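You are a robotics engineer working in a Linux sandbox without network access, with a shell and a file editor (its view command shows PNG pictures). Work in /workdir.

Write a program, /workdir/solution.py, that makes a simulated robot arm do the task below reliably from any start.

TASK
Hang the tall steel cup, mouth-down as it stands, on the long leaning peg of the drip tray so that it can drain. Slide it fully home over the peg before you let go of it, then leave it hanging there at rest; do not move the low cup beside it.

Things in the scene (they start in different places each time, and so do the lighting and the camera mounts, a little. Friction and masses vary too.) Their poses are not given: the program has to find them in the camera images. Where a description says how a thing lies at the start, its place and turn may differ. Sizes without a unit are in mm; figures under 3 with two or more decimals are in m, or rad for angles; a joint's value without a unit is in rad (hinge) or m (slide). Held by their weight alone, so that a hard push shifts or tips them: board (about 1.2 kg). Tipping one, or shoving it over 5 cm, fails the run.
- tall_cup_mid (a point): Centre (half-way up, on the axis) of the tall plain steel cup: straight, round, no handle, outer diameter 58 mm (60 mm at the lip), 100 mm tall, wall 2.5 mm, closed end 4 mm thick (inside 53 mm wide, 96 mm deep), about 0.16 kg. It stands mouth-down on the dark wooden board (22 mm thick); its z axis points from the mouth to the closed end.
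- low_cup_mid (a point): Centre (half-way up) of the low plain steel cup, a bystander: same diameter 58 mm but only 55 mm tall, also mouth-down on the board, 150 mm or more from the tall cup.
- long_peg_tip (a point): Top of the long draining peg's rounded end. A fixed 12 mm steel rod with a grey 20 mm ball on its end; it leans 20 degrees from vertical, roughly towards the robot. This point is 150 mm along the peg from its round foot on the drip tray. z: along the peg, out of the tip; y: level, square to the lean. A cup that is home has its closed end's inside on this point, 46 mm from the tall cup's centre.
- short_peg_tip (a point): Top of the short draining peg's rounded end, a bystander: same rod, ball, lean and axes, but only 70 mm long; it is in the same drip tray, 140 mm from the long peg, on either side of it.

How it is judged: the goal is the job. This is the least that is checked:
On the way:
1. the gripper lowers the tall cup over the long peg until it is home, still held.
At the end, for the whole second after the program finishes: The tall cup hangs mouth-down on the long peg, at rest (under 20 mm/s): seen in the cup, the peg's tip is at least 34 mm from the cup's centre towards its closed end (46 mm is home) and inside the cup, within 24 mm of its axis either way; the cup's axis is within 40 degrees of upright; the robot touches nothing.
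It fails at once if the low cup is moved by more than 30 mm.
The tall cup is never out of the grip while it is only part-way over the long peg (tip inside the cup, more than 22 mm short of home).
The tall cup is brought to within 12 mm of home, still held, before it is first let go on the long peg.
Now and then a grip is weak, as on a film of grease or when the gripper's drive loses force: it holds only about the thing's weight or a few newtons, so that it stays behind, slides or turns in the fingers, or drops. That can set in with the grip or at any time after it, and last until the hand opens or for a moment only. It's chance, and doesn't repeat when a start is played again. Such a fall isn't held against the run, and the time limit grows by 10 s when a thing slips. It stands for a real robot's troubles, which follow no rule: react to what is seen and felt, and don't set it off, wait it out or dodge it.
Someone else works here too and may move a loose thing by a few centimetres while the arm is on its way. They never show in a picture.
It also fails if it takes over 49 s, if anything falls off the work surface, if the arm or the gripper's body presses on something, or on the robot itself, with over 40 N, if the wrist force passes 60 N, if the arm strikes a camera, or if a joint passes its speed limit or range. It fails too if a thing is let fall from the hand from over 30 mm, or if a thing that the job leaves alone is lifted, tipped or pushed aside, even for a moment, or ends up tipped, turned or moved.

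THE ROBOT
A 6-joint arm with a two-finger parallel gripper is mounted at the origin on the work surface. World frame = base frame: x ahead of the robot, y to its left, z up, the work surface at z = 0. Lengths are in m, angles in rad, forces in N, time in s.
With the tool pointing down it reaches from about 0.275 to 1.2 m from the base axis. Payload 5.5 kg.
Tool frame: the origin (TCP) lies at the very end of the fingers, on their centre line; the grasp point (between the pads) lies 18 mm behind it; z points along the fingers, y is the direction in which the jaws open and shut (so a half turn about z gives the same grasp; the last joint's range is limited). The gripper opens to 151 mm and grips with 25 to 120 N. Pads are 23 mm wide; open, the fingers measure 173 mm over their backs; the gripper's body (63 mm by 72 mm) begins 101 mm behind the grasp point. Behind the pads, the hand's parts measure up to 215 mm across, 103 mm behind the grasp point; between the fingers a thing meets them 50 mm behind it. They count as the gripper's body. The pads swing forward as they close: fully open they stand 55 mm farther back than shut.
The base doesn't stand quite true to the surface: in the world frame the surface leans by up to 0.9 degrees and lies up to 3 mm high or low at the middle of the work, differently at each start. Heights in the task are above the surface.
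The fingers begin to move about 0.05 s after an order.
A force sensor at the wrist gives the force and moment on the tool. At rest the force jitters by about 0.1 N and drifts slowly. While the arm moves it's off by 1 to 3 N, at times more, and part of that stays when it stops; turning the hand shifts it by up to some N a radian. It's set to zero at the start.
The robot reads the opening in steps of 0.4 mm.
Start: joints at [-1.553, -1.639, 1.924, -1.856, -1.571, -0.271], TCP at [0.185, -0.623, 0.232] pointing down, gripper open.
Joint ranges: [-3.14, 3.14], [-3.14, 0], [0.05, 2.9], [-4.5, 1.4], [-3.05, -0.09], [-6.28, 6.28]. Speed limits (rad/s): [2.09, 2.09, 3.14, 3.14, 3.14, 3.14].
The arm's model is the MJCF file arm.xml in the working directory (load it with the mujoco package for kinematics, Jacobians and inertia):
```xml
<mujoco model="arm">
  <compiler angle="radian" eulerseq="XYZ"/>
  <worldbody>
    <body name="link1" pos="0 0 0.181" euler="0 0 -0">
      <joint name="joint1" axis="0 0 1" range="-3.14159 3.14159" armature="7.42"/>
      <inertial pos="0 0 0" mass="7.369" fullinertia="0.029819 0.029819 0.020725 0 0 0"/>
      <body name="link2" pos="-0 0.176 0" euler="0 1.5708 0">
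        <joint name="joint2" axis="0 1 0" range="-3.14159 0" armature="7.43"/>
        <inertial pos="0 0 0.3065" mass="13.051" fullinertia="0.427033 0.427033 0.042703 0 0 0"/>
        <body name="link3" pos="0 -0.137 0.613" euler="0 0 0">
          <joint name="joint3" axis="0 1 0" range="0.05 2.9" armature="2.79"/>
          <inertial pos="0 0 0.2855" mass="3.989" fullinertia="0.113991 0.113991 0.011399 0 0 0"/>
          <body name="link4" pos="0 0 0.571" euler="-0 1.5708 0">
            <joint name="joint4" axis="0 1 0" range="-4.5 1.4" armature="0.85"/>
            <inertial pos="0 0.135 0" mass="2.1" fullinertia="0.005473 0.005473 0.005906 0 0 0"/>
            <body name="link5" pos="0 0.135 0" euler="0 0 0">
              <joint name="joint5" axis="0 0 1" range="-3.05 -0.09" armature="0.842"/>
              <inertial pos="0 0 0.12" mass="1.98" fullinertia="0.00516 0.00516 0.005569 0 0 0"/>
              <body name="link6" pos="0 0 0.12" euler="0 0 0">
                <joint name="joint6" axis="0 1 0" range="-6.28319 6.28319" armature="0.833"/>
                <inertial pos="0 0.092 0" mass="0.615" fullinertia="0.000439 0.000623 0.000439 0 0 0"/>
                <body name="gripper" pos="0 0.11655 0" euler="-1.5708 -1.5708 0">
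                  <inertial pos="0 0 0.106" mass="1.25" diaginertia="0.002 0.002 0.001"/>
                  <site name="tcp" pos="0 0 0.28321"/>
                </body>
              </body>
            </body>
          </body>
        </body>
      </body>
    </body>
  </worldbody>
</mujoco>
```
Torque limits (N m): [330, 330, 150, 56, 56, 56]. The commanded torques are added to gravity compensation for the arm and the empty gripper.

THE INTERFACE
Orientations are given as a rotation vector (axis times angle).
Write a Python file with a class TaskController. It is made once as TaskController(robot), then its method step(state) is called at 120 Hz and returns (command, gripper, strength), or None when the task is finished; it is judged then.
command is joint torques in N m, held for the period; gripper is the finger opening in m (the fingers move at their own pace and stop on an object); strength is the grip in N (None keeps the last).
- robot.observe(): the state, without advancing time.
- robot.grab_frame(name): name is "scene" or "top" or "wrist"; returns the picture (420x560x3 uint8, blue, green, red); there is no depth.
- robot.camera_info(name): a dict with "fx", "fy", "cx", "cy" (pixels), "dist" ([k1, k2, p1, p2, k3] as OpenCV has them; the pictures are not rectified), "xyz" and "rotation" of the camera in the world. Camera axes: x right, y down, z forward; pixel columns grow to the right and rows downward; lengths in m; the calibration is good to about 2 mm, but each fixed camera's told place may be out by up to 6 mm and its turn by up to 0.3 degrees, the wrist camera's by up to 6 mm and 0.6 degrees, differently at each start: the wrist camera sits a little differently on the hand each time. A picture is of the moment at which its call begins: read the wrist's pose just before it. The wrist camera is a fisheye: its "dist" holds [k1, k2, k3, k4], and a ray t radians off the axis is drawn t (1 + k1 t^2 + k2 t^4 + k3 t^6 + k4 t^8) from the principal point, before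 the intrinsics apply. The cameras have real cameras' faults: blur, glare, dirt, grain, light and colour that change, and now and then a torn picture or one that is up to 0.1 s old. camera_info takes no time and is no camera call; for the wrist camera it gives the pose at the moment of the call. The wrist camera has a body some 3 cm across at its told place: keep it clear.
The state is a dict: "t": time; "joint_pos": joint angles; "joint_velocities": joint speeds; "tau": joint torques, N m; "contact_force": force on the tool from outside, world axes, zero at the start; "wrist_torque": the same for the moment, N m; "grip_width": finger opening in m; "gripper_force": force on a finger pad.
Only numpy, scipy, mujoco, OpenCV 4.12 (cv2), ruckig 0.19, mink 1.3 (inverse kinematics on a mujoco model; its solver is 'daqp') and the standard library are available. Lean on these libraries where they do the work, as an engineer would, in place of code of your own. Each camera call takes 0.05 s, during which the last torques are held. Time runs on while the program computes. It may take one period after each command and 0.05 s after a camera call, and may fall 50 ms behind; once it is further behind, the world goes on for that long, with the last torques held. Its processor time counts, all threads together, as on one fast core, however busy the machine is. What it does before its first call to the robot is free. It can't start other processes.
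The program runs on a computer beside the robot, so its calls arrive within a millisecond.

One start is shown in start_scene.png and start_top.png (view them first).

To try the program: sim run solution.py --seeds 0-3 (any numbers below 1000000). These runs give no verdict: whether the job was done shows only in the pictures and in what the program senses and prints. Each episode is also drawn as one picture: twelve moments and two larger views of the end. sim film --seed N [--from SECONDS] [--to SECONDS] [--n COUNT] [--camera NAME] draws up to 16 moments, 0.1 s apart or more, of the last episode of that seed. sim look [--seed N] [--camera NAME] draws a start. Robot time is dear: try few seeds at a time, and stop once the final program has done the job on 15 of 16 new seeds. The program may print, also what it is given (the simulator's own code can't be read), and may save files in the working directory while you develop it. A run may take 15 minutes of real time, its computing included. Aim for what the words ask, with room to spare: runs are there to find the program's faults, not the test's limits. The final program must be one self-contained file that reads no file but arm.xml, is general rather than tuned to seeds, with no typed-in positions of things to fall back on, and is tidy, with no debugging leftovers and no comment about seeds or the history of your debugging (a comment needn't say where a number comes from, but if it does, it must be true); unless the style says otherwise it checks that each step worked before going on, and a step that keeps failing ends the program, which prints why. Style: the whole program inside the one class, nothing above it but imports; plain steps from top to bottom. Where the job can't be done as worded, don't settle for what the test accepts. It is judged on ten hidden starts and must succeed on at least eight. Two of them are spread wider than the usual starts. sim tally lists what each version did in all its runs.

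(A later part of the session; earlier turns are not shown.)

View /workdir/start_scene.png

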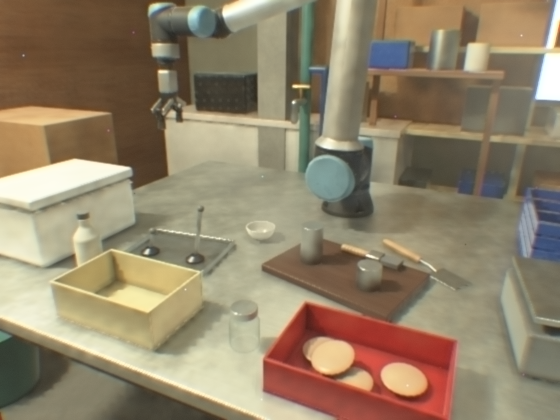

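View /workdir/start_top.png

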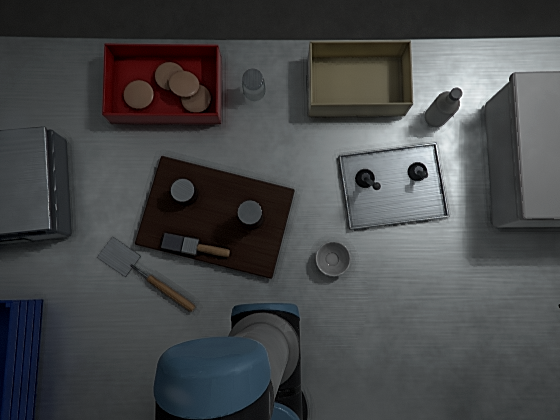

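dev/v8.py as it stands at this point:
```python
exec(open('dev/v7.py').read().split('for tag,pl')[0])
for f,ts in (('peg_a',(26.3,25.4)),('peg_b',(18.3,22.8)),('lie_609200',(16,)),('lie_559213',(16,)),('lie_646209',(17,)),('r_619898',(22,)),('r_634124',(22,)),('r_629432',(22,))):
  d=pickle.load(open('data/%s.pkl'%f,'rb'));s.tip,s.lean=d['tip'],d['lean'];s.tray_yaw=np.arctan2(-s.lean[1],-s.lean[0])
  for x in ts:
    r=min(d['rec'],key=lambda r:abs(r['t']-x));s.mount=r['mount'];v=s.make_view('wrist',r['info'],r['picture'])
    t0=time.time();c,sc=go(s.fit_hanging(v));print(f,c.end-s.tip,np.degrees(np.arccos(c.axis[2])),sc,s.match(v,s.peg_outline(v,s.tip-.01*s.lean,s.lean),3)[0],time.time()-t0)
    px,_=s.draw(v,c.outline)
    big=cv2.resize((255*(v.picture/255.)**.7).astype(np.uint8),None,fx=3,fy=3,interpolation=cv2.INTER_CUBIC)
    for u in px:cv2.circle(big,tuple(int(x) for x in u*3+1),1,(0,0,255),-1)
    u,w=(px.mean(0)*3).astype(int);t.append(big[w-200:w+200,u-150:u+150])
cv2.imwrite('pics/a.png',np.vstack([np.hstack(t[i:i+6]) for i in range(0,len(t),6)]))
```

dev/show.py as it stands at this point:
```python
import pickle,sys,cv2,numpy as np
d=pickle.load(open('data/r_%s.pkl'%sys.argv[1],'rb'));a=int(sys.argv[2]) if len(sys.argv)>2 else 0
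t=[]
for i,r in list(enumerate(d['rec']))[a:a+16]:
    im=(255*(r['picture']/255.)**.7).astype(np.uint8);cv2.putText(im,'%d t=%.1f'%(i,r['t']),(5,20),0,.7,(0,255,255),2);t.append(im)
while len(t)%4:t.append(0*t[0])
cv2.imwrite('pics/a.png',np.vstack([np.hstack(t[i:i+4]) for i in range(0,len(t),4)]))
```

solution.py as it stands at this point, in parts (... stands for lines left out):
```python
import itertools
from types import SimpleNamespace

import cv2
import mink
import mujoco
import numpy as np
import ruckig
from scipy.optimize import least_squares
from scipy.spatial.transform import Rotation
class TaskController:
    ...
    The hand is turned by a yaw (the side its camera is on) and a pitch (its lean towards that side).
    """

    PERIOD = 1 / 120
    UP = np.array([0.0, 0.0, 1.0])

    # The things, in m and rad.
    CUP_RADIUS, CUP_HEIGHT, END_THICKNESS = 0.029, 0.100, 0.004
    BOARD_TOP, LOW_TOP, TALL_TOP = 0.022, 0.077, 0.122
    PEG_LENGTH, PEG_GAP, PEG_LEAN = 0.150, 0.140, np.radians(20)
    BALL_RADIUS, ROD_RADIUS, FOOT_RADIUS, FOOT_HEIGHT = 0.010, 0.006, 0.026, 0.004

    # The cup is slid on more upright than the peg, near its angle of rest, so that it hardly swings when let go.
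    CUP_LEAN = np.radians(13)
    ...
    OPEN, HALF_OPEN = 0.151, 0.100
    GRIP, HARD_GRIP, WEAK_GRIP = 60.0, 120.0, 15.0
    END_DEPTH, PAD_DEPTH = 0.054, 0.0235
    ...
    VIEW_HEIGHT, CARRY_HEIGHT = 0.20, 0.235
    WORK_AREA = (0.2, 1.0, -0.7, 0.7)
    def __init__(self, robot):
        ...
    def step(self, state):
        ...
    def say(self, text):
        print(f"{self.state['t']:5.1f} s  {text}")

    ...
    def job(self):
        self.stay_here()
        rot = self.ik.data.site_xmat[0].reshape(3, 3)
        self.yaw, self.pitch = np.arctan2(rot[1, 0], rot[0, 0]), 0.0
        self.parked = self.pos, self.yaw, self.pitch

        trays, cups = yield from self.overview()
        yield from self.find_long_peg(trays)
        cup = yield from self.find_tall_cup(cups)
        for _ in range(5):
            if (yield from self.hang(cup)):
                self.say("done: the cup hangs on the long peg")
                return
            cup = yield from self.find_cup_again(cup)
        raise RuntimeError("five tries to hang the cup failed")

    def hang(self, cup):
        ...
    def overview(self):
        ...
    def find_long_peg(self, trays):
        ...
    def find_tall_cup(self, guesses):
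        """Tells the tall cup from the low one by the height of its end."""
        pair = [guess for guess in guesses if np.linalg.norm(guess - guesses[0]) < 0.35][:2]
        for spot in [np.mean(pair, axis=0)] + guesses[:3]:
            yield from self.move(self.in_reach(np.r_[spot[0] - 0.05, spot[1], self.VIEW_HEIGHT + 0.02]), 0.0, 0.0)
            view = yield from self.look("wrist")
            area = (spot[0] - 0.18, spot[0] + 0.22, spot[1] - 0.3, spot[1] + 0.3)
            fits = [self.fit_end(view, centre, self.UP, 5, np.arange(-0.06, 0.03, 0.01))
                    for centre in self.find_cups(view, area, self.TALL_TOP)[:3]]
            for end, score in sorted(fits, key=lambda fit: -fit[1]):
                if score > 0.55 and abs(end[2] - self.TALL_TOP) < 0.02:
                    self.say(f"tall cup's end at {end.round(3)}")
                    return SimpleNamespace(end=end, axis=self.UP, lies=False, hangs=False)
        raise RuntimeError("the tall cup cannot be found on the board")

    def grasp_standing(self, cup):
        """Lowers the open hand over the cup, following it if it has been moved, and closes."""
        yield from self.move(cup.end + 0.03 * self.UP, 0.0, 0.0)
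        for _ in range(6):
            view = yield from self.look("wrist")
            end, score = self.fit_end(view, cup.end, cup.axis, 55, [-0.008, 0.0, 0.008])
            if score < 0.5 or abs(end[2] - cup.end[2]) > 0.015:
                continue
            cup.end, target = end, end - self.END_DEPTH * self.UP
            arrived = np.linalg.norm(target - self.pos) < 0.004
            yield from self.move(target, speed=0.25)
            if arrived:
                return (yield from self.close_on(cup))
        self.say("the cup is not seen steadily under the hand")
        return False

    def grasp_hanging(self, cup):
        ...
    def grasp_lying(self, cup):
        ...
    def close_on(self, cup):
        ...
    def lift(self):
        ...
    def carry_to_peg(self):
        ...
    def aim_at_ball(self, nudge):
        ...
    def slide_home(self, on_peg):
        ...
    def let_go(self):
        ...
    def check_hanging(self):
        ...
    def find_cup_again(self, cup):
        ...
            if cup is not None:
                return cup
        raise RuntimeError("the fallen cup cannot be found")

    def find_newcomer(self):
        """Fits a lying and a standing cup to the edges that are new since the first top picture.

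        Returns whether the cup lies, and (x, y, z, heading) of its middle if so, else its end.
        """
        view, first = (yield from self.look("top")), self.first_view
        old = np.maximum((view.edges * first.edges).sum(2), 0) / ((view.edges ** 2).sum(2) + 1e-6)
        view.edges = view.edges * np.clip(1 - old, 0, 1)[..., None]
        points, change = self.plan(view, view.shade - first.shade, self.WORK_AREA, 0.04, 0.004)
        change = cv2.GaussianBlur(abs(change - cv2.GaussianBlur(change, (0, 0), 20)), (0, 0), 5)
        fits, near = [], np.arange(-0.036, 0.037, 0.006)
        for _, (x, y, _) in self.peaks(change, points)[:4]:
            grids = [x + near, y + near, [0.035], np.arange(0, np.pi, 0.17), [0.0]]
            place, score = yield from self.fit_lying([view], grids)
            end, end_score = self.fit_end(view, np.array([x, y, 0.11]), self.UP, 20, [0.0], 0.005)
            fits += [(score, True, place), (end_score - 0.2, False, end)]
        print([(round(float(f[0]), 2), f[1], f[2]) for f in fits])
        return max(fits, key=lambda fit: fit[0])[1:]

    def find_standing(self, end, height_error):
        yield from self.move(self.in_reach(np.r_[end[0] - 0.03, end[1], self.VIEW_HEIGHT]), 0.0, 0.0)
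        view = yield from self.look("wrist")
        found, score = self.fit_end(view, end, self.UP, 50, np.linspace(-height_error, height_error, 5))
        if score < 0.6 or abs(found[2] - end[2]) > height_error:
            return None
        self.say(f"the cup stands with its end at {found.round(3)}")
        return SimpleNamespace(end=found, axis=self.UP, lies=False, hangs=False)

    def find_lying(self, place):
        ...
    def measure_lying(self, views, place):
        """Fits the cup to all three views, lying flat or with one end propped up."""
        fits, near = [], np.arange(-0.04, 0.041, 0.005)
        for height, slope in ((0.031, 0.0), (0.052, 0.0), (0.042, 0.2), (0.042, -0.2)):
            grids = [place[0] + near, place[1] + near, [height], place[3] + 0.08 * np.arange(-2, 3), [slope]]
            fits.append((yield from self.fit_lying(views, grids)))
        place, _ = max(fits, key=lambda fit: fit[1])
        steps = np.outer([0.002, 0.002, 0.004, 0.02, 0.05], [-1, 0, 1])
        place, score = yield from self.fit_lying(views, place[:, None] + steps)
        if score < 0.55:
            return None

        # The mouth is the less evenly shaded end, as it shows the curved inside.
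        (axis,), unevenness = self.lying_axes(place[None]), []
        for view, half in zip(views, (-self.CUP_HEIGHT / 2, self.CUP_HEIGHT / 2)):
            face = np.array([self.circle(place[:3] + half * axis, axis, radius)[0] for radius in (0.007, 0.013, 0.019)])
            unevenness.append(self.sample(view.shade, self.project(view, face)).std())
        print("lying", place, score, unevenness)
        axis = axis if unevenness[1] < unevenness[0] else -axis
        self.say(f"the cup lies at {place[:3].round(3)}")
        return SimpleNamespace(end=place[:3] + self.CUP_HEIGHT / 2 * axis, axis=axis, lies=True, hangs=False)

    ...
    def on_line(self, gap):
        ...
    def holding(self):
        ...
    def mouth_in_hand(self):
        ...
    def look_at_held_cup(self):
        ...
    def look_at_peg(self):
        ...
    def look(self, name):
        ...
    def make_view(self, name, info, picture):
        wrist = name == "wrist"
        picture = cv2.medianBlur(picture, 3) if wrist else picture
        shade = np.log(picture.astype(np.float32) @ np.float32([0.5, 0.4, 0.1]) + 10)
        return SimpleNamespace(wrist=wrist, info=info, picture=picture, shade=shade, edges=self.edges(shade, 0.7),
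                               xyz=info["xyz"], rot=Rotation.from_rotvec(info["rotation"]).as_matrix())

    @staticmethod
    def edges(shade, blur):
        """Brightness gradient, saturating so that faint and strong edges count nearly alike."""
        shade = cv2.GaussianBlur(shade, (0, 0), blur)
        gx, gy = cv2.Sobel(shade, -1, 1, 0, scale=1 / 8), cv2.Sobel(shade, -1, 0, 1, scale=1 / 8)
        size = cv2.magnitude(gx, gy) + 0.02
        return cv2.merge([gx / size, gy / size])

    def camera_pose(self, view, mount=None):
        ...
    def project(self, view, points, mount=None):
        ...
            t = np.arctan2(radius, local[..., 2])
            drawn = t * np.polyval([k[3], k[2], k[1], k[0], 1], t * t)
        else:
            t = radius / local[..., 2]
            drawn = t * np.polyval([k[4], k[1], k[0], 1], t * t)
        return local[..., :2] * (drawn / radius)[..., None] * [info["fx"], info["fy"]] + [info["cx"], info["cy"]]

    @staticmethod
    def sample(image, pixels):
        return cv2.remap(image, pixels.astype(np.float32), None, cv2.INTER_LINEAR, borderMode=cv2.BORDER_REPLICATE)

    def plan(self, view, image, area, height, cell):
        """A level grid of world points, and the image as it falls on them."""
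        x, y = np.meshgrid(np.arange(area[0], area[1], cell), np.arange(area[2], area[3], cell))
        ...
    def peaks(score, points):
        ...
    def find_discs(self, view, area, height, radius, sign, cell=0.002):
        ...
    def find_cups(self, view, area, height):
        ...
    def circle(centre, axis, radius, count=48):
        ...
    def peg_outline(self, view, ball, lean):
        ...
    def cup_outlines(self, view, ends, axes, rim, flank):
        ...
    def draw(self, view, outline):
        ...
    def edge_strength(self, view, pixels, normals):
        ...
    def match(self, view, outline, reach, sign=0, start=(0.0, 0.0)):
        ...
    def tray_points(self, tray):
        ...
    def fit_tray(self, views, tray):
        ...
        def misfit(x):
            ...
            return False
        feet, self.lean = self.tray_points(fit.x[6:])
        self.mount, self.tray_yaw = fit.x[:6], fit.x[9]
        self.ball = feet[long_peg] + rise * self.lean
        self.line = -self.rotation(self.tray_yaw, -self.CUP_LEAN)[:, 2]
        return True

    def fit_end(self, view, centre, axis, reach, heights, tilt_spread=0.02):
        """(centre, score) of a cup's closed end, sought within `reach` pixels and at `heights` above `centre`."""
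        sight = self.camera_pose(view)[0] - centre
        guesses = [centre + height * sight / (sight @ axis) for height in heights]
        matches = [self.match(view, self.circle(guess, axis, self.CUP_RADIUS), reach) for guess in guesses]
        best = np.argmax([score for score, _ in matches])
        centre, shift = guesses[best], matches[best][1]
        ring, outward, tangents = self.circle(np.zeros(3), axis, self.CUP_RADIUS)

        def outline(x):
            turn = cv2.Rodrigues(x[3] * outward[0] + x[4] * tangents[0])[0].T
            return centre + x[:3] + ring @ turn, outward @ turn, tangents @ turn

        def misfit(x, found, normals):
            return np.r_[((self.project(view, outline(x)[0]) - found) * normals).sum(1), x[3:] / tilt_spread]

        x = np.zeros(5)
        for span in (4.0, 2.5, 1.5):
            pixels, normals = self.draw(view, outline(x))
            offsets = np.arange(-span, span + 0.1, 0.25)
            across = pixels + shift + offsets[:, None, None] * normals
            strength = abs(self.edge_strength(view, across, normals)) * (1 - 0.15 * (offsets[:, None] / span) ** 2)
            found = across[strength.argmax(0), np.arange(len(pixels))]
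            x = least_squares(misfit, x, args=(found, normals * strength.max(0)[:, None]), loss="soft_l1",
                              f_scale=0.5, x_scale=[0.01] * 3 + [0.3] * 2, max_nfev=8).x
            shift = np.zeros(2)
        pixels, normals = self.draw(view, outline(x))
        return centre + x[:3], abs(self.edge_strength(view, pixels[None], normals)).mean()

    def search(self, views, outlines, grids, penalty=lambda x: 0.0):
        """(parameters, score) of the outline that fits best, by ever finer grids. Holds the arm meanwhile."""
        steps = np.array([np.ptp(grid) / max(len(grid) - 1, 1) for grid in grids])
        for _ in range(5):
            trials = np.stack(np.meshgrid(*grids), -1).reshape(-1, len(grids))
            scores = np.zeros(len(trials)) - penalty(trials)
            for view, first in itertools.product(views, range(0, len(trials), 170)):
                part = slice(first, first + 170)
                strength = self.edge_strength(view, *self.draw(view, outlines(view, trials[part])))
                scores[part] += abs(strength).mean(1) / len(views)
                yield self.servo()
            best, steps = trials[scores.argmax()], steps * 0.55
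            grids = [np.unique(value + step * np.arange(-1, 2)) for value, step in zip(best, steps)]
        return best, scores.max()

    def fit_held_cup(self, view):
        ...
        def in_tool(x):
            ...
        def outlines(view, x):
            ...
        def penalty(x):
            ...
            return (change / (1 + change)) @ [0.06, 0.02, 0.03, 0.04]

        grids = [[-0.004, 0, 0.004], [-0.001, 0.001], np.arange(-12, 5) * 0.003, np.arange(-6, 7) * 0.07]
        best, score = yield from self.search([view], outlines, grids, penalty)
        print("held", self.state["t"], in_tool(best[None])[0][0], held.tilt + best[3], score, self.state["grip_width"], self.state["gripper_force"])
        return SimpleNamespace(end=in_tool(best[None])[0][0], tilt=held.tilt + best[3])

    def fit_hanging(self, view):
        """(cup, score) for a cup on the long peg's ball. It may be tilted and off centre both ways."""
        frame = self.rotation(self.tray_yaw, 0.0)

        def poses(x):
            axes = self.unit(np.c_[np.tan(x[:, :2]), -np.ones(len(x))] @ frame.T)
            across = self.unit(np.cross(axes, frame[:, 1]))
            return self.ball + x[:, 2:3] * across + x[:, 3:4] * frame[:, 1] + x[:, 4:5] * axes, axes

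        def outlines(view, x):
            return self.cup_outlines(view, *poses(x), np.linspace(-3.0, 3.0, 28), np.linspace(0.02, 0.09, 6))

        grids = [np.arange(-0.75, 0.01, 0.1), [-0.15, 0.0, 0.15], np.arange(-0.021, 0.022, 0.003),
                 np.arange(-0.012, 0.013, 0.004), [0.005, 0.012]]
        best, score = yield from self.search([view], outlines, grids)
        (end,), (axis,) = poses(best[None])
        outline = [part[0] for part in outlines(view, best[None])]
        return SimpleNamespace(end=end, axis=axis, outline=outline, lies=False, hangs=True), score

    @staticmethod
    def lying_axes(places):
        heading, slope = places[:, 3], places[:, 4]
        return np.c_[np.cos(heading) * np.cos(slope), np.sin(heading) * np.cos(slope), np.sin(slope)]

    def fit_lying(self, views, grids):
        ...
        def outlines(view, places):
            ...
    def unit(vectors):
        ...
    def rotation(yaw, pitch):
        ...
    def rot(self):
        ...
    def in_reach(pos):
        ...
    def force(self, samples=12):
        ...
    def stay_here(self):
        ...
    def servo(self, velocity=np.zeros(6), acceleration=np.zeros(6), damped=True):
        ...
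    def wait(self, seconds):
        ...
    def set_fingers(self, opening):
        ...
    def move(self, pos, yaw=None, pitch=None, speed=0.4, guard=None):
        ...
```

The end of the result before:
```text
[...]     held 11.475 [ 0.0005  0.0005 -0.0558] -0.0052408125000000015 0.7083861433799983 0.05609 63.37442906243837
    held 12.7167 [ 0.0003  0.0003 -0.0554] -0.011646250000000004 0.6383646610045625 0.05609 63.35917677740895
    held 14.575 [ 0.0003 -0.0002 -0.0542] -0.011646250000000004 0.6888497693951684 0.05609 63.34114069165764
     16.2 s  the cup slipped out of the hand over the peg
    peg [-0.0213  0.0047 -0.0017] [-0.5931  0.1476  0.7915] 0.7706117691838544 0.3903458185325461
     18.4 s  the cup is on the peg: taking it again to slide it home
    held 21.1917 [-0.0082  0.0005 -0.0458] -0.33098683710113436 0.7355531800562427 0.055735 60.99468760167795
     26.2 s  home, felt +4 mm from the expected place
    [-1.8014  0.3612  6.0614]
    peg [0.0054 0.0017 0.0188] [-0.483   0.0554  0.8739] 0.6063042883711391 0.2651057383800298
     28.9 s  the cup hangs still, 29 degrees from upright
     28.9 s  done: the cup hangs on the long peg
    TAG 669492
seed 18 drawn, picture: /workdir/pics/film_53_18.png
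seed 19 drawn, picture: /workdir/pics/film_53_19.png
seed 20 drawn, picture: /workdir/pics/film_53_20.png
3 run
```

```bash
cd /workdir; cat > dev/v8.py <<'E'
exec(open('dev/v7.py').read().split('for tag,pl')[0])
for f in sys.argv[1:]:
    d=pickle.load(open('data/r_%s.pkl'%f,'rb'));s.ball,s.lean=d['ball'],d['lean'];s.tray_yaw=np.arctan2(-s.lean[1],-s.lean[0])
    r=d['rec'][-1];s.mount=r['mount'];v=s.make_view('wrist',r['info'],r['picture'])
    t0=time.time();c,sc=go(s.fit_hanging(v));print(f,c.end-s.ball,np.degrees(np.arccos(c.axis[2])),sc,time.time()-t0)
    px,_=s.draw(v,c.outline)
    big=cv2.resize((255*(v.picture/255.)**.7).astype(np.uint8),None,fx=3,fy=3,interpolation=cv2.INTER_CUBIC)
    for u in px:cv2.circle(big,tuple(int(x) for x in u*3+1),1,(0,0,255),-1)
    u,w=(px.mean(0)*3).astype(int);t.append(big[w-200:w+200,u-150:u+150])
while len(t)%6:t.append(0*t[0])
cv2.imwrite('pics/a.png',np.vstack([np.hstack(t[i:i+6]) for i in range(0,len(t),6)]))
E
python dev/v8.py 599678 615463 669492
```

View /workdir/pics/a.png

```text
599678 [-0.004   0.0019  0.0024] 7.5877414402812065 0.7662007872124602 0.09802079200744629
615463 [-0.0065  0.0037  0.0046] 8.594366926962323 0.6779651307808362 0.09626936912536621
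669492 [0.0054 0.002  0.0166] 28.51042622723243 0.6017958469038407 0.09666037559509277
```

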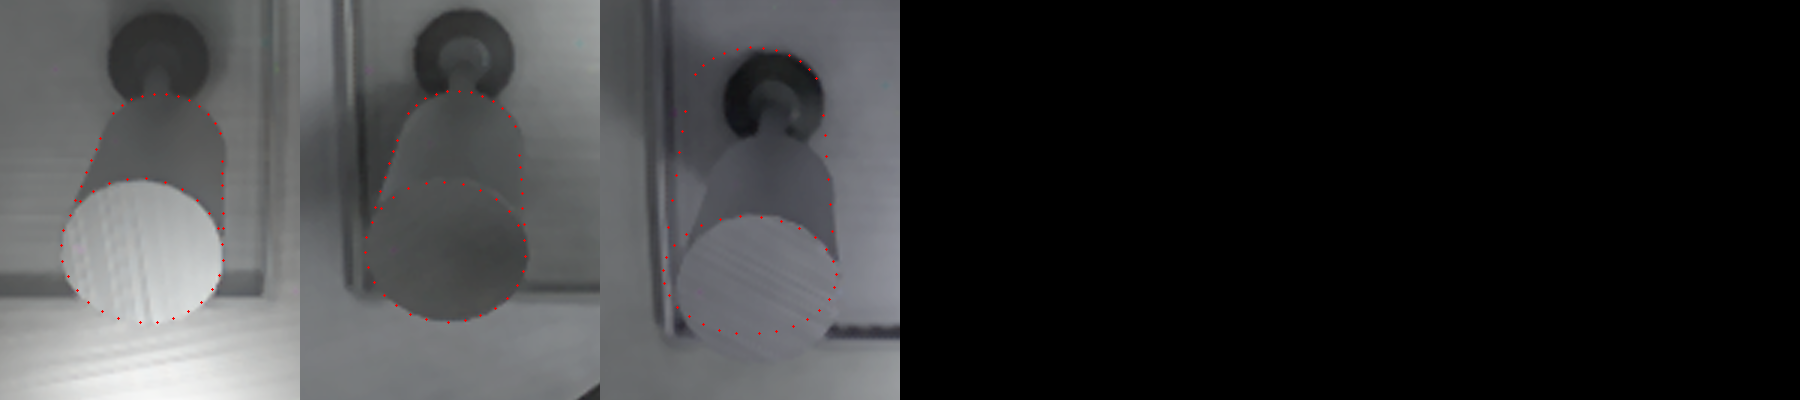

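```bash
cd /workdir; python - <<'E'
import re
s=open('solution.py').read()
def rep(a,b):
    global s
    assert a in s,a
    s=s.replace(a,b)
def between(a,b,new):
    global s
    i=s.index(a);j=s.index(b,i);s=s[:i]+new+s[j:]
between('    def fit_hanging','    @staticmethod\n    def lying_axes','''    def fit_hanging(self, view):
        """(cup, score) for a cup on the long peg: tilted any way, but with its centre of mass under the ball."""
        frame = self.rotation(self.tray_yaw, 0.0)

        def poses(x):
            axes = self.unit(np.c_[np.tan(x[:, :2]), -np.ones(len(x))] @ frame.T)
            return self.ball + x[:, 2:] @ frame.T + self.MASS_DEPTH * axes, axes

        def outlines(view, x):
            return self.cup_outlines(view, *poses(x), np.linspace(-3.0, 3.0, 28), np.linspace(0.02, 0.09, 6))

        grids = [np.arange(-0.75, 0.01, 0.05), np.arange(-0.3, 0.31, 0.1), np.arange(-0.006, 0.010, 0.003),
                 np.arange(-0.006, 0.007, 0.003), [0.030, 0.037]]
        best, score = yield from self.search([view], outlines, grids)
        (end,), (axis,) = poses(best[None])
        outline = [part[0] for part in outlines(view, best[None])]
        return SimpleNamespace(end=end, axis=axis, outline=outline, lies=False, hangs=True), score

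''')
rep("CUP_RADIUS, CUP_HEIGHT, END_THICKNESS = 0.029, 0.100, 0.004","CUP_RADIUS, CUP_HEIGHT, END_THICKNESS, MASS_DEPTH = 0.029, 0.100, 0.004, 0.042")
between('    def fit_end','    def search','''    def fit_end(self, view, centre, reach, heights):
        """(centre, score) of a standing cup's end, sought within `reach` pixels and at `heights` above `centre`."""
        sight = self.camera_pose(view)[0] - centre
        guesses = [centre + height * sight / sight[2] for height in heights]
        matches = [self.match(view, self.circle(guess, self.UP, self.CUP_RADIUS), reach) for guess in guesses]
        best = np.argmax([score for score, _ in matches])
        centre, shift = guesses[best], matches[best][1]
        ring, outward, tangents = self.circle(np.zeros(3), self.UP, self.CUP_RADIUS)

        def misfit(centre, found, normals):
            return ((self.project(view, centre + ring) - found) * normals).sum(1)

        for span in (4.0, 2.5, 1.5):
            pixels, normals = self.draw(view, (centre + ring, outward, tangents))
            offsets = np.arange(-span, span + 0.1, 0.25)
            across = pixels + shift + offsets[:, None, None] * normals
            strength = abs(self.edge_strength(view, across, normals)) * (1 - 0.15 * (offsets[:, None] / span) ** 2)
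            found = across[strength.argmax(0), np.arange(len(pixels))]
            centre = least_squares(misfit, centre, args=(found, normals * strength.max(0)[:, None]),
                                   loss="soft_l1", f_scale=0.5, x_scale=0.01, max_nfev=8).x
            shift = np.zeros(2)
        pixels, normals = self.draw(view, (centre + ring, outward, tangents))
        return centre, abs(self.edge_strength(view, pixels[None], normals)).mean()

''')
rep("self.fit_end(view, centre, self.UP, 5,","self.fit_end(view, centre, 5,")
rep("self.fit_end(view, cup.end, cup.axis, 55,","self.fit_end(view, cup.end, 55,")
rep("self.fit_end(view, np.array([x, y, 0.11]), self.UP, 20, [0.0], 0.005)","self.fit_end(view, np.array([x, y, 0.11]), 20, [0.0])")
rep("end, end_score = ","(end_x, end_y, _), end_score = ")
rep("(end_score - 0.2, False, end)]","(end_score - 0.2, False, np.array([end_x, end_y, 0.11]))]")
rep("self.fit_end(view, end, self.UP, 50,","self.fit_end(view, end, 50,")
rep("if score < 0.5 or abs(end[2] - cup.end[2])","if score < 0.6 or abs(end[2] - cup.end[2])")
rep('''            fits += [(score, True''','''            # A ring finds chance edges more easily than the longer outline does, so it is marked down.
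            fits += [(score, True''')
rep("(x, y, z, heading) of its middle if so, else its end.","its place (see `fit_lying`) if so, else its end.")
rep('''                self.say("done: the cup hangs on the long peg")''','''                self.say("done")''')
rep('''        fits, near = [], np.arange(-0.04, 0.041, 0.005)''','''        fits, near = [], np.arange(-0.04, 0.041, 0.005)''')
rep("import itertools\n","import itertools\n")
open('dev/withprints.py','w').write(s)
s='\n'.join(l for l in s.split('\n') if not (l.strip().startswith('print(') and 'self.state[\'t\']:5.1f' not in l))
open('solution.py','w').write(s)
E
grep -n "print(" solution.py; awk 'length>120' solution.py; python dev/v8.py 599678 615463 669492; sed -n 1,400p solution.py
```

```text
66:        print(f"{self.state['t']:5.1f} s  {text}")
599678 [-0.0042  0.002   0.0026] 7.744275117269706 0.767289345162882 0.1296374797821045
615463 [-0.0026  0.0025  0.0107] 6.587633778821759 0.6823088225603933 0.12825775146484375
669492 [-0.0029  0.0012  0.0078] 6.402841092790524 0.6694849467166889 0.13533449172973633
import itertools
from types import SimpleNamespace

import cv2
import mink
import mujoco
import numpy as np
import ruckig
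from scipy.optimize import least_squares
from scipy.spatial.transform import Rotation


class TaskController:
    """Hangs the tall cup on the long peg of the drip tray.

    The generator `job` holds the steps and yields one command per control period.
    A cup is placed by `end`, the centre of its closed end, and `axis`, from its mouth to that end.
    The hand is turned by a yaw (the side its camera is on) and a pitch (its lean towards that side).
    """

    PERIOD = 1 / 120
    UP = np.array([0.0, 0.0, 1.0])

    # The things, in m and rad.
    CUP_RADIUS, CUP_HEIGHT, END_THICKNESS, MASS_DEPTH = 0.029, 0.100, 0.004, 0.042
    BOARD_TOP, LOW_TOP, TALL_TOP = 0.022, 0.077, 0.122
    PEG_LENGTH, PEG_GAP, PEG_LEAN = 0.150, 0.140, np.radians(20)
    BALL_RADIUS, ROD_RADIUS, FOOT_RADIUS, FOOT_HEIGHT = 0.010, 0.006, 0.026, 0.004

    # The cup is slid on more upright than the peg, near its angle of rest, so that it hardly swings when let go.
    CUP_LEAN = np.radians(13)

    # The hand, in m and N. Depths count from the TCP back into the hand.
    OPEN, HALF_OPEN = 0.151, 0.100
    GRIP, HARD_GRIP, WEAK_GRIP = 60.0, 120.0, 15.0
    END_DEPTH, PAD_DEPTH = 0.054, 0.0235

    # Heights of the TCP in m, and the area (x from, x to, y from, y to) that the top camera searches.
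    VIEW_HEIGHT, CARRY_HEIGHT = 0.20, 0.235
    WORK_AREA = (0.2, 1.0, -0.7, 0.7)

    def __init__(self, robot):
        cv2.setNumThreads(1)
        self.robot = robot
        self.model = mujoco.MjModel.from_xml_path("arm.xml")
        self.model.opt.gravity[:] = 0
        self.data = mujoco.MjData(self.model)
        self.ik = mink.Configuration(self.model)
        self.ik_task = mink.FrameTask("tcp", "site", 1.0, 1.0)
        self.integral = np.zeros(6)
        self.opening, self.strength = self.OPEN, self.GRIP
        self.mount = np.zeros(6)
        self.forces = []
        self.steps = self.job()

    def step(self, state):
        self.state = state
        self.forces = self.forces[-11:] + [state["contact_force"]]
        try:
            return next(self.steps, None)
        except RuntimeError as reason:
            self.say(f"giving up: {reason}")
            return None

    def say(self, text):
        print(f"{self.state['t']:5.1f} s  {text}")

    # ---------------------------------------------------------------- the job

    def job(self):
        self.stay_here()
        rot = self.ik.data.site_xmat[0].reshape(3, 3)
        self.yaw, self.pitch = np.arctan2(rot[1, 0], rot[0, 0]), 0.0
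        self.parked = self.pos, self.yaw, self.pitch

        trays, cups = yield from self.overview()
        yield from self.find_long_peg(trays)
        cup = yield from self.find_tall_cup(cups)
        for _ in range(5):
            if (yield from self.hang(cup)):
                self.say("done")
                return
            cup = yield from self.find_cup_again(cup)
        raise RuntimeError("five tries to hang the cup failed")

    def hang(self, cup):
        """One try from grasp to release. False if the cup has to be taken afresh."""
        grasp = self.grasp_hanging if cup.hangs else self.grasp_lying if cup.lies else self.grasp_standing
        if not (yield from grasp(cup)):
            return False
        if not cup.hangs:
            if not (yield from self.lift()):
                return False
            yield from self.carry_to_peg()
        if not (yield from self.slide_home(cup.hangs)):
            return False
        yield from self.let_go()
        return (yield from self.check_hanging())

    def overview(self):
        """Likely trays (x, y, z, yaw) and cups, roughly placed by the top camera."""
        for _ in range(4):
            view = self.first_view = yield from self.look("top")
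            feet = self.find_discs(view, self.WORK_AREA, self.FOOT_HEIGHT, self.FOOT_RADIUS, 1)
            trays = []
            for (score_a, a), (score_b, b) in itertools.combinations(feet, 2):
                across = (b - a) * np.sign(b[1] - a[1])
                if abs(np.linalg.norm(across) - self.PEG_GAP) < 0.010:
                    trays.append((score_a + score_b, np.r_[(a + b) / 2, np.arctan2(-across[0], across[1])]))
            trays.sort(key=lambda tray: -tray[0])
            cups = self.find_cups(view, self.WORK_AREA, (self.TALL_TOP + self.LOW_TOP) / 2)
            if trays and trays[0][0] > 1.1 and cups:
                return [tray for _, tray in trays], cups
        raise RuntimeError("the top camera shows no drip tray or no cup")

    def find_long_peg(self, trays):
        """Measures the tray from three sides, which also gives the wrist camera's mounting error."""
        turns = [-1.4, 0.0, 1.4]
        for tray in [trays[0]] + trays[:2]:
            views = []
            for turn in turns:
                yield from self.move(np.r_[tray[:2], self.VIEW_HEIGHT], tray[3] + turn, 0.0)
                views.append((yield from self.look("wrist")))
            if self.fit_tray(views, tray):
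                self.say(f"long peg's ball at {self.ball.round(3)}")
                return
            self.say("the pegs were not seen clearly")
            turns = [0.85 * turn for turn in reversed(turns)]
        raise RuntimeError("the long peg cannot be made out")

    def find_tall_cup(self, guesses):
        """Tells the tall cup from the low one by the height of its end."""
        pair = [guess for guess in guesses if np.linalg.norm(guess - guesses[0]) < 0.35][:2]
        for spot in [np.mean(pair, axis=0)] + guesses[:3]:
            yield from self.move(self.in_reach(np.r_[spot[0] - 0.05, spot[1], self.VIEW_HEIGHT + 0.02]), 0.0, 0.0)
            view = yield from self.look("wrist")
            area = (spot[0] - 0.18, spot[0] + 0.22, spot[1] - 0.3, spot[1] + 0.3)
            fits = [self.fit_end(view, centre, 5, np.arange(-0.06, 0.03, 0.01))
                    for centre in self.find_cups(view, area, self.TALL_TOP)[:3]]
            for end, score in sorted(fits, key=lambda fit: -fit[1]):
                if score > 0.55 and abs(end[2] - self.TALL_TOP) < 0.02:
                    self.say(f"tall cup's end at {end.round(3)}")
                    return SimpleNamespace(end=end, axis=self.UP, lies=False, hangs=False)
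        raise RuntimeError("the tall cup cannot be found on the board")

    def grasp_standing(self, cup):
        """Lowers the open hand over the cup, following it if it has been moved, and closes."""
        yield from self.move(cup.end + 0.03 * self.UP, 0.0, 0.0)
        for _ in range(6):
            view = yield from self.look("wrist")
            end, score = self.fit_end(view, cup.end, 55, [-0.008, 0.0, 0.008])
            if score < 0.6 or abs(end[2] - cup.end[2]) > 0.015:
                continue
            cup.end, target = end, end - self.END_DEPTH * self.UP
            arrived = np.linalg.norm(target - self.pos) < 0.004
            yield from self.move(target, speed=0.25)
            if arrived:
                return (yield from self.close_on(cup))
        self.say("the cup is not seen steadily under the hand")
        return False

    def grasp_hanging(self, cup):
        """Takes a cup that has slipped onto the peg, the hand in line with the peg."""
        target = cup.end - 0.026 * cup.axis - self.PAD_DEPTH * self.lean
        yield from self.move(target + 0.03 * self.lean, self.tray_yaw, -self.PEG_LEAN, speed=0.25)
        yield from self.move(target, speed=0.05, guard=6.0)
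        return (yield from self.close_on(cup))

    def grasp_lying(self, cup):
        """Pinches a fallen cup near its closed end, the hand leaning over that end as far as the base allows."""
        spot, yaw = cup.end - 0.025 * cup.axis, np.arctan2(-cup.axis[1], -cup.axis[0])
        pitch = -0.5 if np.hypot(*(spot + 0.2 * cup.axis)[:2]) > 0.28 else -0.25
        target = spot + 0.012 * self.rotation(yaw, pitch)[:, 2]
        self.opening = 0.085
        yield from self.move(np.r_[target[:2], self.VIEW_HEIGHT - 0.03], yaw, pitch)
        yield from self.wait(0.1)
        if (yield from self.move(target, speed=0.05, guard=6.0)):
            blocked = self.pos[2] > target[2] + 0.008
            yield from self.move(self.pos + (0.05 if blocked else 0.007) * self.UP, speed=0.1)
            if blocked:
                raise RuntimeError("something is in the way of the fallen cup")
        return (yield from self.close_on(cup))

    def close_on(self, cup):
        """Closes the hand, checks the grip and notes how the cup sits in it."""
        self.strength = self.GRIP
        yield from self.set_fingers(0.0)
        if not self.holding() or self.state["gripper_force"] < self.WEAK_GRIP:
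            self.say("the hand did not get a firm grip")
            return False
        end, axis = self.rot.T @ (cup.end - self.pos), self.rot.T @ cup.axis
        self.held = SimpleNamespace(end=end * [1, 0, 1], tilt=np.arctan2(axis[0], -axis[2]))
        self.held = yield from self.look_at_held_cup()
        return True

    def lift(self):
        """Lifts the cup in two stages, and sets it back down if the grip proves weak."""
        start, first = self.pos, self.held
        for height in (start[2] + 0.02, self.CARRY_HEIGHT):
            yield from self.move(np.r_[start[:2], height], speed=0.25)
            self.held = yield from self.look_at_held_cup()
            if not self.holding():
                self.say("the cup slipped out on lifting")
                return False
            sunk = (self.rot @ (first.end - self.held.end))[2]
            if sunk > 0.006 or self.state["gripper_force"] < self.WEAK_GRIP:
                self.say(f"weak grip, the cup slid {1000 * sunk:.0f} mm: setting it back")
                yield from self.move(start + min(max(sunk, 0) + 0.01, height - start[2]) * self.UP, speed=0.25)
                yield from self.move(start, speed=0.025, guard=3.5)
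                return False
        return True

    def carry_to_peg(self):
        """Brings the cup into line over the peg, its mouth well clear of the ball."""
        pitch = -self.CUP_LEAN - self.held.tilt
        above = self.on_line(0.045) - self.rotation(self.tray_yaw, pitch) @ self.mouth_in_hand()
        if above[2] > self.pos[2] + 0.02 or abs(self.held.tilt) > 0.5:
            yield from self.move(np.r_[self.pos[:2], above[2] + 0.03])
        yield from self.move(above, self.tray_yaw, pitch)

    def aim_at_ball(self, nudge):
        """Sets the mouth just over the ball, allowing for how the cup now sits. False if it is lost."""
        for _ in range(2):
            before = self.mouth_in_hand()
            if self.holding():
                self.held = yield from self.look_at_held_cup()
            if not self.holding():
                self.say("the cup slipped out of the hand")
                return False
            shifted = np.linalg.norm(self.mouth_in_hand() - before) > 0.008
            if shifted:
                self.say("the cup has shifted in the fingers: gripping harder and allowing for it")
                self.strength = self.HARD_GRIP
            pitch = np.clip(-self.CUP_LEAN - self.held.tilt, self.pitch - 0.15, self.pitch + 0.15)
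            over = self.on_line(0.012) + nudge - self.rotation(self.tray_yaw, pitch) @ self.mouth_in_hand()
            yield from self.move(over, pitch=pitch, speed=0.15)
            if not shifted:
                break
        return True

    def slide_home(self, on_peg):
        """Slides the cup down the peg until the ball is felt against its closed end. False if it is lost."""
        nudge = np.zeros(3)
        for _ in range(4):
            if on_peg:
                pitch = -self.CUP_LEAN - self.held.tilt
                raised = self.on_line(0.04) - self.rotation(self.tray_yaw, pitch) @ self.held.end
                yield from self.move(raised, pitch=pitch, speed=0.06)
            elif not (yield from self.aim_at_ball(nudge)):
                return False

            home = self.on_line(self.END_THICKNESS) + nudge - self.rot @ self.held.end
            yield from self.wait(0.1)
            free = self.force()
            touched = yield from self.move(home + 0.010 * self.line, speed=0.04, guard=6.0)
            if not touched:
                yield from self.wait(0.1)
                touched = yield from self.move(home - 0.028 * self.line, speed=0.015, guard=4.0)
            push, short = self.force(1) - free, (self.pos - home) @ self.line
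            yield from self.wait(0.1)
            if not self.holding():
                self.say("the cup slipped out of the hand over the peg")
                return False
            if touched and short < 0.010 and push @ self.line > 0.7 * np.linalg.norm(push):
                self.say(f"home, felt {-1000 * short:+.0f} mm from the expected place")
                return True

            self.say(f"stopped {1000 * short:.0f} mm short of home" if touched else "the peg was not felt")
            sideways = push - (push @ self.line) * self.line
            if np.linalg.norm(sideways) > 2.0:
                nudge += 0.005 * self.unit(sideways)
            yield from self.move(home + 0.135 * self.line, speed=0.08)
            on_peg = False
        raise RuntimeError("the cup will not slide home over the peg")

    def let_go(self):
        yield from self.set_fingers(self.HALF_OPEN)
        yield from self.move(self.pos - 0.07 * self.rot[:, 2], speed=0.25)

    def check_hanging(self):
        """True once the cup is seen to hang on the peg, near upright and still."""
        cup = yield from self.look_at_peg()
        if cup is None or cup.axis[2] < np.cos(np.radians(33)):
            self.say("the cup does not hang well on the peg")
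            return False
        before = None
        for _ in range(10):
            view = yield from self.look("wrist")
            _, shift = self.match(view, cup.outline, 3)
            if before is not None and np.linalg.norm(shift - before) < 0.6:
                self.say(f"the cup hangs still, {np.degrees(np.arccos(cup.axis[2])):.0f} degrees from upright")
                return True
            before = shift
            yield from self.wait(0.2)
        raise RuntimeError("the cup does not come to rest on the peg")

    # ---------------------------------------------------------------- finding a cup that got away

    def find_cup_again(self, cup):
        """Opens the hand and looks under it; failing that, searches the whole table."""
        yield from self.set_fingers(self.OPEN)
        yield from self.move(np.r_[self.pos[:2], max(self.pos[2], 0.16)])
        if np.linalg.norm((self.pos - self.ball)[:2]) < 0.1:
            cup = yield from self.look_at_peg()
            if cup is not None:
                self.say("the cup is on the peg: taking it again to slide it home")
                return cup
        elif not cup.lies:
            cup = yield from self.find_standing(cup.end, 0.015)
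            if cup is not None:
                return cup

        for _ in range(2):
            yield from self.move(np.r_[self.pos[:2], self.CARRY_HEIGHT])
            yield from self.move(*self.parked)
            lies, place = yield from self.find_newcomer()
            cup = yield from (self.find_lying(place) if lies else self.find_standing(place, 0.025))
            if cup is not None:
                return cup
        raise RuntimeError("the fallen cup cannot be found")

    def find_newcomer(self):
        """Fits a lying and a standing cup to the edges that are new since the first top picture.

        Returns whether the cup lies, and its place (see `fit_lying`) if so, else its end.
        """
        view, first = (yield from self.look("top")), self.first_view
        old = np.maximum((view.edges * first.edges).sum(2), 0) / ((view.edges ** 2).sum(2) + 1e-6)
        view.edges = view.edges * np.clip(1 - old, 0, 1)[..., None]
        points, change = self.plan(view, view.shade - first.shade, self.WORK_AREA, 0.04, 0.004)
        change = cv2.GaussianBlur(abs(change - cv2.GaussianBlur(change, (0, 0), 20)), (0, 0), 5)
        fits, near = [], np.arange(-0.036, 0.037, 0.006)
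        for _, (x, y, _) in self.peaks(change, points)[:4]:
            grids = [x + near, y + near, [0.035], np.arange(0, np.pi, 0.17), [0.0]]
            place, score = yield from self.fit_lying([view], grids)
            (end_x, end_y, _), end_score = self.fit_end(view, np.array([x, y, 0.11]), 20, [0.0])
            # A ring finds chance edges more easily than the longer outline does, so it is marked down.
            fits += [(score, True, place), (end_score - 0.2, False, np.array([end_x, end_y, 0.11]))]
        return max(fits, key=lambda fit: fit[0])[1:]

    def find_standing(self, end, height_error):
        yield from self.move(self.in_reach(np.r_[end[0] - 0.03, end[1], self.VIEW_HEIGHT]), 0.0, 0.0)
        view = yield from self.look("wrist")
        found, score = self.fit_end(view, end, 50, np.linspace(-height_error, height_error, 5))
        if score < 0.6 or abs(found[2] - end[2]) > height_error:
            return None
        self.say(f"the cup stands with its end at {found.round(3)}")
        return SimpleNamespace(end=found, axis=self.UP, lies=False, hangs=False)

    def find_lying(self, place):
        """Looks at a lying cup from beyond each end and from above."""
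        views, heading = [], place[3] % np.pi
        for yaw, beyond in ((heading - np.pi, 0.12), (heading, 0.12), (heading, -0.02)):
            spot = np.r_[place[:2] + beyond * np.array([np.cos(yaw), np.sin(yaw)]), self.VIEW_HEIGHT - 0.03]
            yield from self.move(self.in_reach(spot), yaw, 0.0)
            views.append((yield from self.look("wrist")))
        return (yield from self.measure_lying(views, np.r_[place[:3], heading, 0.0]))

    def measure_lying(self, views, place):
        """Fits the cup to all three views, lying flat or with one end propped up."""
        fits, near = [], np.arange(-0.04, 0.041, 0.005)
        for height, slope in ((0.031, 0.0), (0.052, 0.0), (0.042, 0.2), (0.042, -0.2)):
            grids = [place[0] + near, place[1] + near, [height], place[3] + 0.08 * np.arange(-2, 3), [slope]]
            fits.append((yield from self.fit_lying(views, grids)))
        place, _ = max(fits, key=lambda fit: fit[1])
        steps = np.outer([0.002, 0.002, 0.004, 0.02, 0.05], [-1, 0, 1])
        place, score = yield from self.fit_lying(views, place[:, None] + steps)
        if score < 0.55:
            return None

        # The mouth is the less evenly shaded end, as it shows the curved inside.
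        (axis,), unevenness = self.lying_axes(place[None]), []
        for view, half in zip(views, (-self.CUP_HEIGHT / 2, self.CUP_HEIGHT / 2)):
            face = np.array([self.circle(place[:3] + half * axis, axis, radius)[0] for radius in (0.007, 0.013, 0.019)])
            unevenness.append(self.sample(view.shade, self.project(view, face)).std())
        axis = axis if unevenness[1] < unevenness[0] else -axis
        self.say(f"the cup lies at {place[:3].round(3)}")
        return SimpleNamespace(end=place[:3] + self.CUP_HEIGHT / 2 * axis, axis=axis, lies=True, hangs=False)

    # ---------------------------------------------------------------- what the hand holds

    def on_line(self, gap):
        """The point `gap` above the long peg's ball, on the line along which the cup slides."""
        return self.ball + (self.BALL_RADIUS + gap) * self.line

    def holding(self):
        return abs(self.state["grip_width"] - 2 * self.CUP_RADIUS) < 0.008

    def mouth_in_hand(self):
        return self.held.end - self.CUP_HEIGHT * np.array([np.sin(self.held.tilt), 0, -np.cos(self.held.tilt)])

    def look_at_held_cup(self):
        view = yield from self.look("wrist")
        return (yield from self.fit_held_cup(view))

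    def look_at_peg(self):
        """The cup that hangs on the long peg, or None if the peg is bare."""
        yield from self.move(self.ball + 0.045 * self.UP, self.tray_yaw, 0.0)
        for _ in range(2):
            view = yield from self.look("wrist")
```

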